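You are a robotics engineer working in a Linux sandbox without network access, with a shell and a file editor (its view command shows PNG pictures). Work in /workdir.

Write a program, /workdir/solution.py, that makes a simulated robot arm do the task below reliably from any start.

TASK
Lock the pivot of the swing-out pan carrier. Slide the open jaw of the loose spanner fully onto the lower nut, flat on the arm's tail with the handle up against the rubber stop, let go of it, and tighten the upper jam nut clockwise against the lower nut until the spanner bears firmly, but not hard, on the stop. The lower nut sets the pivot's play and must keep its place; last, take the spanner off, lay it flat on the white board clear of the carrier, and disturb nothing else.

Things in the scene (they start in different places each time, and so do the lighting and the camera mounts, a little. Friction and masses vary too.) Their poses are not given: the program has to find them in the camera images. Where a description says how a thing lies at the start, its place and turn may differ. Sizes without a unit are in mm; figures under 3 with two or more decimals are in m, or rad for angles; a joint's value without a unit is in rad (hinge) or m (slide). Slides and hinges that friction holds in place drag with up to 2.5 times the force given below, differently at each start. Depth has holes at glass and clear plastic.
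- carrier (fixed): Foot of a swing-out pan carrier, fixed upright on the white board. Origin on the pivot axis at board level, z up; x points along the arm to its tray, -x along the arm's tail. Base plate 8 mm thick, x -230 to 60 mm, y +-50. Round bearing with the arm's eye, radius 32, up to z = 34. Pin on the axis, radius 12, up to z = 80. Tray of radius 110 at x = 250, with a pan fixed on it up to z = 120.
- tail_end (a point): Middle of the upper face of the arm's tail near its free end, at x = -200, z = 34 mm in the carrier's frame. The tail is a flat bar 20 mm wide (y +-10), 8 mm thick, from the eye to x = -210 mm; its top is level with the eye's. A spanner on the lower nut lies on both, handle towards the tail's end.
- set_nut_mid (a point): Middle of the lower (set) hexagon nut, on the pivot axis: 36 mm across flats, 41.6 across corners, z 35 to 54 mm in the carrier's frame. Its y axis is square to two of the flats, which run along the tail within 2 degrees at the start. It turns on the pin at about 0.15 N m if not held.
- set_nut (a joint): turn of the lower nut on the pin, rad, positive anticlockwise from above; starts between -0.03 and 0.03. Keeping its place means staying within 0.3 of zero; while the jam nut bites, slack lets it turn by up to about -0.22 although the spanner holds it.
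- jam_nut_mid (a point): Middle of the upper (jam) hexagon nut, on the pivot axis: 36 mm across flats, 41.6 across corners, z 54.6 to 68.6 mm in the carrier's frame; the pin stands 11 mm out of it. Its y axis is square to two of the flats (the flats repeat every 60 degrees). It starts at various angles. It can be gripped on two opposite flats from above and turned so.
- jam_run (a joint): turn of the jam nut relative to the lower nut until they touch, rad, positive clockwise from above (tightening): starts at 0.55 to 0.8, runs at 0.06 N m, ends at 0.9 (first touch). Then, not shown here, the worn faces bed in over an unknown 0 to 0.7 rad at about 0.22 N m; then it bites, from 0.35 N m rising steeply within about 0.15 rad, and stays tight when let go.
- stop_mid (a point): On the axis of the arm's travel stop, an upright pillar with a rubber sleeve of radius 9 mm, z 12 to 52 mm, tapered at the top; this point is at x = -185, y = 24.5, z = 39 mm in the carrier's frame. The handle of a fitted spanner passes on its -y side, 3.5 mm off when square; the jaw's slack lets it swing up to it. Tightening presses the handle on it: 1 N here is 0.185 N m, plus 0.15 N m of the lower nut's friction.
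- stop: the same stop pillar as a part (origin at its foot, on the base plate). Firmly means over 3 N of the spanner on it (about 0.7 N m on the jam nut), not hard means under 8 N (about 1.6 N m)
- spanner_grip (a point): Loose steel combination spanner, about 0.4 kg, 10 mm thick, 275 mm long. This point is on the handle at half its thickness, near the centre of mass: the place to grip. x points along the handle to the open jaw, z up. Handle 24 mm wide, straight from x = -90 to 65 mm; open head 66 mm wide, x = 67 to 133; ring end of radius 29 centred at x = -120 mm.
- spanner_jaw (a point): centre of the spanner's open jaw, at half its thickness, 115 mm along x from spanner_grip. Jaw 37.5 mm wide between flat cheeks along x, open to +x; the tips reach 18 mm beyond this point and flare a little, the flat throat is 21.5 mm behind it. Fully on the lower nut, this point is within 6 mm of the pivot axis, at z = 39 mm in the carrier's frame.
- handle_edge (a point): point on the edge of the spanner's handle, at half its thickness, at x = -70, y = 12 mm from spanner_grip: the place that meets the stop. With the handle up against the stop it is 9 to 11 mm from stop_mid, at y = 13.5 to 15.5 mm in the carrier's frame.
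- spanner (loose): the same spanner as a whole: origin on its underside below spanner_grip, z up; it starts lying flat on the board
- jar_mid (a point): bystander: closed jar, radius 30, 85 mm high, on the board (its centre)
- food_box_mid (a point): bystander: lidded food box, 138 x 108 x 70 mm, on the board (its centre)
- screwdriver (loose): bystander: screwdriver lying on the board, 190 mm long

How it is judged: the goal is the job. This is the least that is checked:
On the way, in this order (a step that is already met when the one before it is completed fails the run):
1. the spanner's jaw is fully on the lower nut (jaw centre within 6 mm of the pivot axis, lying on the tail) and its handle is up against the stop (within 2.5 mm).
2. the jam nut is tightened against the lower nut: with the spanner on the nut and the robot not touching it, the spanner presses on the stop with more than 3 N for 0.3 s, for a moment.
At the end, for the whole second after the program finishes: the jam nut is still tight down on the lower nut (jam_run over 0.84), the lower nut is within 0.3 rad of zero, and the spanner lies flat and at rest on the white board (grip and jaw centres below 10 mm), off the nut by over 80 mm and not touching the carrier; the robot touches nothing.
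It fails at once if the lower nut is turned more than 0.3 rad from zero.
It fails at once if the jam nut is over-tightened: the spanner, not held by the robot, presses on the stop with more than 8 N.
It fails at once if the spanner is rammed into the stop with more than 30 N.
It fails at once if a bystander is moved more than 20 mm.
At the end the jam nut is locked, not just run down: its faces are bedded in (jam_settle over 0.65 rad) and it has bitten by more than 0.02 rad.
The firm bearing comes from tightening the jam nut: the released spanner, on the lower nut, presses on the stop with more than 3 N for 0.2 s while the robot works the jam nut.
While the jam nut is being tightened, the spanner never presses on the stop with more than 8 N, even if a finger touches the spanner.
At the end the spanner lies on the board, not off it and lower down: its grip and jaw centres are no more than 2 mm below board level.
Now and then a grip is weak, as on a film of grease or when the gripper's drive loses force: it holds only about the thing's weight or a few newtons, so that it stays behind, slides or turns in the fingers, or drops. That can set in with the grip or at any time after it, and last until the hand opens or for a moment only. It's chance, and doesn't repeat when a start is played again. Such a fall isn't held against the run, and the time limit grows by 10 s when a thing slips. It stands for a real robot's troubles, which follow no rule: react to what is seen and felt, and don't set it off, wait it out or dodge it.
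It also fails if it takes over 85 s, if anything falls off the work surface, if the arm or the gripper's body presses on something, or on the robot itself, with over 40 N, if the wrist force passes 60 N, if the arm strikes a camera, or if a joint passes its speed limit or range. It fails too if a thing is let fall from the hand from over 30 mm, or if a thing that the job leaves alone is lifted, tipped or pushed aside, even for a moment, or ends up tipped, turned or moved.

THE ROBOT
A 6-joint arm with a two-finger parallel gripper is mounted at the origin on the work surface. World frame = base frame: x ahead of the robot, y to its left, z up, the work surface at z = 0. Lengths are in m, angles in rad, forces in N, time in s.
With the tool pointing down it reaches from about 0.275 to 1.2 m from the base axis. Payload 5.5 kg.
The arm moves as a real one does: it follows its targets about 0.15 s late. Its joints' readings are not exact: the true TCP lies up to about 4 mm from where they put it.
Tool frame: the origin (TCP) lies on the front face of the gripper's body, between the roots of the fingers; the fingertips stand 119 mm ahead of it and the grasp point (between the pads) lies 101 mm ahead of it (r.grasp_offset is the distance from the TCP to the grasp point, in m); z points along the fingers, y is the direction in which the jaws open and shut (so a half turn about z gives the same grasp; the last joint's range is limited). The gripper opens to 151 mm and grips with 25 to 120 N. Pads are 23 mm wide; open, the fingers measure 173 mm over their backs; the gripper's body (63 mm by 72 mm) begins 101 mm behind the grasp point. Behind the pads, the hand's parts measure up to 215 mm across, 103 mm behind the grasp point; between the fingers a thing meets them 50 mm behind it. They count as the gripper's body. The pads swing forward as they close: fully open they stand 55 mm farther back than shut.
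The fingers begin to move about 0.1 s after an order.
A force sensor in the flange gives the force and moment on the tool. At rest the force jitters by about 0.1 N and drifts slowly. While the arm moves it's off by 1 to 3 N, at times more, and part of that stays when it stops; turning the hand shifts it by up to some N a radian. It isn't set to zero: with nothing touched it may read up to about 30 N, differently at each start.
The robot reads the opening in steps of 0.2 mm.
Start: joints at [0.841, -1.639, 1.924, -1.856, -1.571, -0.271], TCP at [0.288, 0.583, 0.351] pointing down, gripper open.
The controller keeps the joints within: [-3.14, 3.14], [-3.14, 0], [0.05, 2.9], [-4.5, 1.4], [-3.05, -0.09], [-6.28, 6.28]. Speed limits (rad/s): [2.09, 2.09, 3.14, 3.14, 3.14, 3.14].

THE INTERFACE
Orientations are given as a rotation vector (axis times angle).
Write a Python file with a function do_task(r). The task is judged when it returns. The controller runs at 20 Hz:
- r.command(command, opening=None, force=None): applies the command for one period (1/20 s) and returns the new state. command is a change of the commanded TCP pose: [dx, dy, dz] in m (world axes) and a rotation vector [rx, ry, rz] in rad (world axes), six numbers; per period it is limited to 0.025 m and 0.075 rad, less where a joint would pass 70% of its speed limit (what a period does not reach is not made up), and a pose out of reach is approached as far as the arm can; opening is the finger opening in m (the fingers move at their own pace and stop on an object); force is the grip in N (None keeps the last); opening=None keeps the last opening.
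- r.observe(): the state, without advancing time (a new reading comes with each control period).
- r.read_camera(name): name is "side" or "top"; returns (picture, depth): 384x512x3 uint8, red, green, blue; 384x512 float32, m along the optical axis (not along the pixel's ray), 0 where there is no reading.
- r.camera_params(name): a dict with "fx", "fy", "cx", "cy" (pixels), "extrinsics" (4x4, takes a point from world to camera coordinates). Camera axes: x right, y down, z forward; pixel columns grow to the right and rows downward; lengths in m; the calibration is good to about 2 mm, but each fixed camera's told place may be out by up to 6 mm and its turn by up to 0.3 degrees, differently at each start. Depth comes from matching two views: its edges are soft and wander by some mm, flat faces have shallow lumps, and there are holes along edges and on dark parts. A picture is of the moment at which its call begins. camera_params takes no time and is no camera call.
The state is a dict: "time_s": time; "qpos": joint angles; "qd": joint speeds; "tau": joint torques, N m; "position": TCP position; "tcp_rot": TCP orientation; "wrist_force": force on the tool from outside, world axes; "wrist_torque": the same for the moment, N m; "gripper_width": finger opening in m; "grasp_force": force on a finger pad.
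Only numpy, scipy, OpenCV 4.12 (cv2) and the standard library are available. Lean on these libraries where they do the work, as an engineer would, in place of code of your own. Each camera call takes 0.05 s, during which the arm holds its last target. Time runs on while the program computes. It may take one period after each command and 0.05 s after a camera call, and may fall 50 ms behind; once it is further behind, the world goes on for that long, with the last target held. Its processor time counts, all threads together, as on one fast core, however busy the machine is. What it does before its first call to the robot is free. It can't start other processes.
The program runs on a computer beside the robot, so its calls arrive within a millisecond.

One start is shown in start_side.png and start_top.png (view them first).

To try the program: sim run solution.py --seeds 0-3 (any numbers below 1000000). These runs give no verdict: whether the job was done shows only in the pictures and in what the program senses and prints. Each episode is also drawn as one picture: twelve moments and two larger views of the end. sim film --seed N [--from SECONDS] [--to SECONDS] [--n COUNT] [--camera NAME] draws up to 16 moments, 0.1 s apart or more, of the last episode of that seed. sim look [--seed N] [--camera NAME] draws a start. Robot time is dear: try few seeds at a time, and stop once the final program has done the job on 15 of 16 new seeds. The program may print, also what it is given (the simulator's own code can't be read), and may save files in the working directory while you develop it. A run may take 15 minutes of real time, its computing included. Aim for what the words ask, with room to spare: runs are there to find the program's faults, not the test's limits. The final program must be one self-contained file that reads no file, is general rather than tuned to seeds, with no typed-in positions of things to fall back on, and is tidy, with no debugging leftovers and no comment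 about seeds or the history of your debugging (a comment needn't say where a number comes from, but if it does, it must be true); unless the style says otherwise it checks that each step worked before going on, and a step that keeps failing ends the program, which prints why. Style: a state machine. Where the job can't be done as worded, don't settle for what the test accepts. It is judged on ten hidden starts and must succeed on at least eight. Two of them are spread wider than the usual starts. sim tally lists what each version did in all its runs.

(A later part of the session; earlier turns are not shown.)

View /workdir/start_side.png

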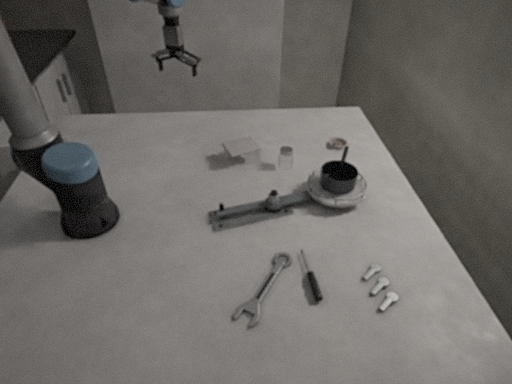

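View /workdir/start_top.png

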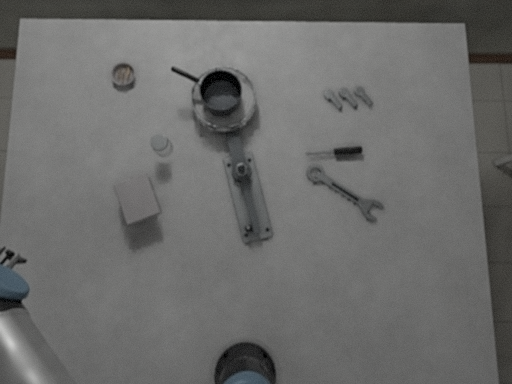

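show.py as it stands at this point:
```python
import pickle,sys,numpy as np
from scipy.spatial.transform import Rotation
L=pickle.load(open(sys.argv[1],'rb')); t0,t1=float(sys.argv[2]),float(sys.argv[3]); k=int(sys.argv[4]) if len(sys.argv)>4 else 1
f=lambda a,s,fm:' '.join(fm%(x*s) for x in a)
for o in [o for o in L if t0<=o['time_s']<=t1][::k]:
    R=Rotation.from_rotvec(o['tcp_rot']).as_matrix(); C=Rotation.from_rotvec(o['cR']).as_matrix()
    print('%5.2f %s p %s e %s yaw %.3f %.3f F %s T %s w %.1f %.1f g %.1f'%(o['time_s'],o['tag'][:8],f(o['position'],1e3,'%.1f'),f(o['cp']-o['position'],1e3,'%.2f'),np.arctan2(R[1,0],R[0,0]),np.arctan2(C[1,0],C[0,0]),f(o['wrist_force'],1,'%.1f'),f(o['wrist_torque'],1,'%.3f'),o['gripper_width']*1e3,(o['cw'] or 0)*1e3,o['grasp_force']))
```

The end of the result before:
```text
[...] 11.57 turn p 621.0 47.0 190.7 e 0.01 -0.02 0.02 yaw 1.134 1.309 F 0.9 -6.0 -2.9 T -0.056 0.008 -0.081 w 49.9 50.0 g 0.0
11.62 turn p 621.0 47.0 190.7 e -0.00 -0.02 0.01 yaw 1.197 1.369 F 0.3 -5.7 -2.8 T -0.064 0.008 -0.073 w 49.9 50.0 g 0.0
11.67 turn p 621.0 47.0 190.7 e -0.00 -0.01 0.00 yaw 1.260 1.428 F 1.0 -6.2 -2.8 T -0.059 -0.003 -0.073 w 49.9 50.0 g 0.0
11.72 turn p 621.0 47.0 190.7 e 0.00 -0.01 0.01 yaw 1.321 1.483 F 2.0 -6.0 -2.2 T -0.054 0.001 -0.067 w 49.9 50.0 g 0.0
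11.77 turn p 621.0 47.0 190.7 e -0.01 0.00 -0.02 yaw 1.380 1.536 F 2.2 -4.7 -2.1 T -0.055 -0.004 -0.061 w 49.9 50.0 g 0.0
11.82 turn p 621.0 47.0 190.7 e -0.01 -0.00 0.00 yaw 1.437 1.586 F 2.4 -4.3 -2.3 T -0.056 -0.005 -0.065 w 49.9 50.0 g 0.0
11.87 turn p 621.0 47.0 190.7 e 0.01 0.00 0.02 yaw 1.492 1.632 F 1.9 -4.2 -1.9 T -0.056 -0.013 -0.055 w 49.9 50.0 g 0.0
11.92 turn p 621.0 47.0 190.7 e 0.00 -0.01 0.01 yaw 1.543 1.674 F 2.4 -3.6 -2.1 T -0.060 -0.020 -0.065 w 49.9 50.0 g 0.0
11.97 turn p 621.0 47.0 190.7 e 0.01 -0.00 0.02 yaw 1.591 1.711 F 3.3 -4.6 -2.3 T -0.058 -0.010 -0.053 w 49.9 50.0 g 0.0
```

```bash
cd /workdir; python3 - <<'E'
import pickle,numpy as np
L=pickle.load(open('data/exp1.pkl','rb'))
last=None
for o in L:
    if o['tag']!=last: print(o['tag'],round(o['time_s'],2)); last=o['tag']
E
python3 show.py data/exp1.pkl 12 33 1 | awk '$NF>0.05 || $1>32.2' | cut -c1-150
```

View /workdir/pics/film_5_1.png

```text
go 0.57
pin 3.87
turn 7.07
pinch0 7.82
turn 10.47
pinch1 12.87
turn 15.27
pinch2 17.67
turn 20.32
pinch3 22.72
up 24.87
board0 30.37
14.47 pinch1 p 621.1 47.1 190.7 e -0.07 -0.04 -0.04 yaw 1.839 1.839 F 3.7 -1.7 -2.5 T 0.120 -0.373 -0.044 w 28.3 26.9 g 0.5
14.52 pinch1 p 621.2 47.1 190.8 e -0.19 -0.06 -0.11 yaw 1.839 1.839 F 5.5 -1.2 -3.5 T 0.377 -1.051 -0.042 w 27.6 26.2 g 1.4
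14.57 pinch1 p 621.4 47.1 190.9 e -0.34 -0.07 -0.19 yaw 1.839 1.839 F 7.2 -0.7 -4.5 T 0.625 -1.812 -0.033 w 27.0 26.2 g 2.4
14.62 pinch1 p 621.5 47.1 191.0 e -0.49 -0.11 -0.32 yaw 1.839 1.839 F 9.5 0.2 -5.8 T 0.876 -2.578 -0.031 w 26.4 26.2 g 3.5
14.67 pinch1 p 621.5 47.1 191.0 e -0.49 -0.11 -0.27 yaw 1.839 1.839 F 9.7 -0.0 -5.3 T 0.840 -2.591 -0.031 w 26.4 26.2 g 3.5
14.72 pinch1 p 621.5 47.1 191.0 e -0.50 -0.12 -0.28 yaw 1.839 1.839 F 9.4 -0.1 -5.2 T 0.847 -2.581 -0.029 w 26.4 26.2 g 3.5
14.77 pinch1 p 621.5 47.2 191.0 e -0.49 -0.14 -0.28 yaw 1.839 1.839 F 9.7 0.1 -5.1 T 0.840 -2.574 -0.034 w 26.2 50.0 g 3.5
14.82 pinch1 p 621.5 47.1 190.9 e -0.49 -0.11 -0.26 yaw 1.839 1.839 F 9.4 -0.3 -5.3 T 0.836 -2.573 -0.031 w 26.2 50.0 g 3.5
19.52 pinch2 p 619.3 46.5 190.7 e -0.04 0.05 -0.03 yaw -2.873 -2.873 F -1.1 2.7 -2.4 T -0.518 -0.036 -0.084 w 24.8 23.4 g 0.6
19.57 pinch2 p 619.4 46.3 190.8 e -0.08 0.20 -0.07 yaw -2.873 -2.873 F -1.0 1.0 -2.5 T -1.251 -0.094 -0.093 w 24.2 22.7 g 1.6
19.62 pinch2 p 619.4 46.2 190.8 e -0.14 0.34 -0.15 yaw -2.873 -2.873 F -1.0 -0.7 -2.6 T -2.002 -0.164 -0.099 w 23.5 22.7 g 2.5
19.67 pinch2 p 619.5 46.1 190.9 e -0.18 0.48 -0.19 yaw -2.873 -2.873 F -1.0 -2.7 -2.6 T -2.752 -0.225 -0.121 w 22.8 22.7 g 3.4
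19.72 pinch2 p 619.5 46.0 190.9 e -0.20 0.52 -0.21 yaw -2.873 -2.873 F -0.9 -2.3 -2.2 T -2.675 -0.272 -0.112 w 22.8 22.7 g 3.4
19.77 pinch2 p 619.5 46.0 190.9 e -0.19 0.51 -0.19 yaw -2.873 -2.873 F -0.9 -2.5 -2.7 T -2.656 -0.268 -0.116 w 22.8 22.7 g 3.4
19.82 pinch2 p 619.5 46.0 190.9 e -0.20 0.53 -0.18 yaw -2.873 -2.873 F -0.9 -2.3 -2.3 T -2.664 -0.260 -0.117 w 22.8 50.0 g 3.3
19.87 pinch2 p 619.5 46.0 190.9 e -0.21 0.54 -0.23 yaw -2.873 -2.873 F -0.7 -2.3 -2.4 T -2.653 -0.260 -0.114 w 22.8 50.0 g 3.3
24.07 pinch3 p 619.4 46.5 190.7 e -0.08 -0.01 -0.06 yaw -1.302 -1.302 F -6.4 0.3 -2.9 T 0.247 -0.386 -0.127 w 31.9 30.4 g 0.6
24.12 pinch3 p 619.5 46.6 190.8 e -0.23 -0.05 -0.15 yaw -1.302 -1.302 F -4.7 0.8 -4.1 T 0.502 -1.086 -0.113 w 31.1 29.7 g 1.5
24.17 pinch3 p 619.6 46.6 190.9 e -0.36 -0.10 -0.22 yaw -1.302 -1.302 F -3.1 1.8 -4.9 T 0.761 -1.829 -0.115 w 30.5 29.7 g 2.5
24.22 pinch3 p 619.8 46.6 191.0 e -0.51 -0.11 -0.33 yaw -1.302 -1.302 F -1.2 2.6 -5.7 T 1.026 -2.590 -0.110 w 29.8 29.7 g 3.6
24.27 pinch3 p 619.8 46.6 191.0 e -0.54 -0.10 -0.31 yaw -1.302 -1.302 F -1.4 2.0 -5.5 T 0.987 -2.613 -0.113 w 29.8 29.7 g 3.6
24.32 pinch3 p 619.8 46.6 191.0 e -0.53 -0.12 -0.29 yaw -1.302 -1.302 F -1.3 1.9 -5.6 T 0.982 -2.596 -0.107 w 29.8 29.7 g 3.6
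24.37 pinch3 p 619.8 46.7 191.0 e -0.53 -0.12 -0.28 yaw -1.302 -1.302 F -0.9 2.3 -5.3 T 0.983 -2.590 -0.105 w 29.8 50.0 g 3.6
24.42 pinch3 p 619.8 46.6 191.0 e -0.51 -0.11 -0.31 yaw -1.302 -1.302 F -1.2 2.3 -5.3 T 0.986 -2.584 -0.110 w 29.8 50.0 g 3.6
32.22 board0 p 508.3 -108.6 122.4 e -0.01 -0.00 -1.39 yaw 1.839 1.839 F 2.7 -2.5 -2.1 T -0.046 -0.026 -0.052 w -0.0 0.0 g 0.0
32.27 board0 p 508.2 -108.5 121.9 e 0.01 -0.03 -1.36 yaw 1.839 1.839 F 2.8 -2.5 -2.0 T -0.045 -0.030 -0.054 w 0.0 0.0 g 0.0
32.32 board0 p 508.2 -108.6 121.4 e -0.00 0.01 -1.38 yaw 1.839 1.839 F 2.6 -2.7 -2.1 T -0.048 -0.033 -0.054 w 0.0 0.0 g 0.0
32.37 board0 p 508.2 -108.6 120.9 e -0.00 0.00 -1.37 yaw 1.839 1.839 F 3.1 -2.2 -2.5 T -0.051 -0.033 -0.049 w 0.0 0.0 g 0.0
32.42 board0 p 508.2 -108.5 120.3 e 0.02 -0.02 -1.35 yaw 1.839 1.839 F 2.8 -2.1 -2.0 T -0.041 -0.028 -0.048 w 0.0 0.0 g 0.0
32.47 board0 p 508.2 -108.5 119.9 e -0.01 -0.02 -1.37 yaw 1.839 1.839 F 2.9 -2.2 -1.9 T -0.045 -0.030 -0.054 w 0.0 0.0 g 0.0
32.52 board0 p 508.2 -108.6 119.4 e 0.00 0.01 -1.37 yaw 1.839 1.839 F 2.8 -2.3 -2.2 T -0.043 -0.027 -0.054 w -0.0 0.0 g 0.0
32.57 board0 p 508.2 -108.5 118.9 e 0.01 -0.02 -1.36 yaw 1.839 1.839 F 3.0 -2.5 -2.1 T -0.045 -0.032 -0.045 w 0.0 0.0 g 0.0
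32.62 board0 p 508.4 -108.6 118.6 e -0.16 0.03 -1.64 yaw 1.839 1.839 F -10.6 6.2 30.9 T 3.370 5.376 -0.061 w 0.0 0.0 g 16.6
32.67 board0 p 508.5 -108.6 118.5 e -0.22 0.05 -1.53 yaw 1.839 1.839 F -19.3 11.2 51.2 T 5.418 8.972 -0.076 w 0.0 0.0 g 26.7
```

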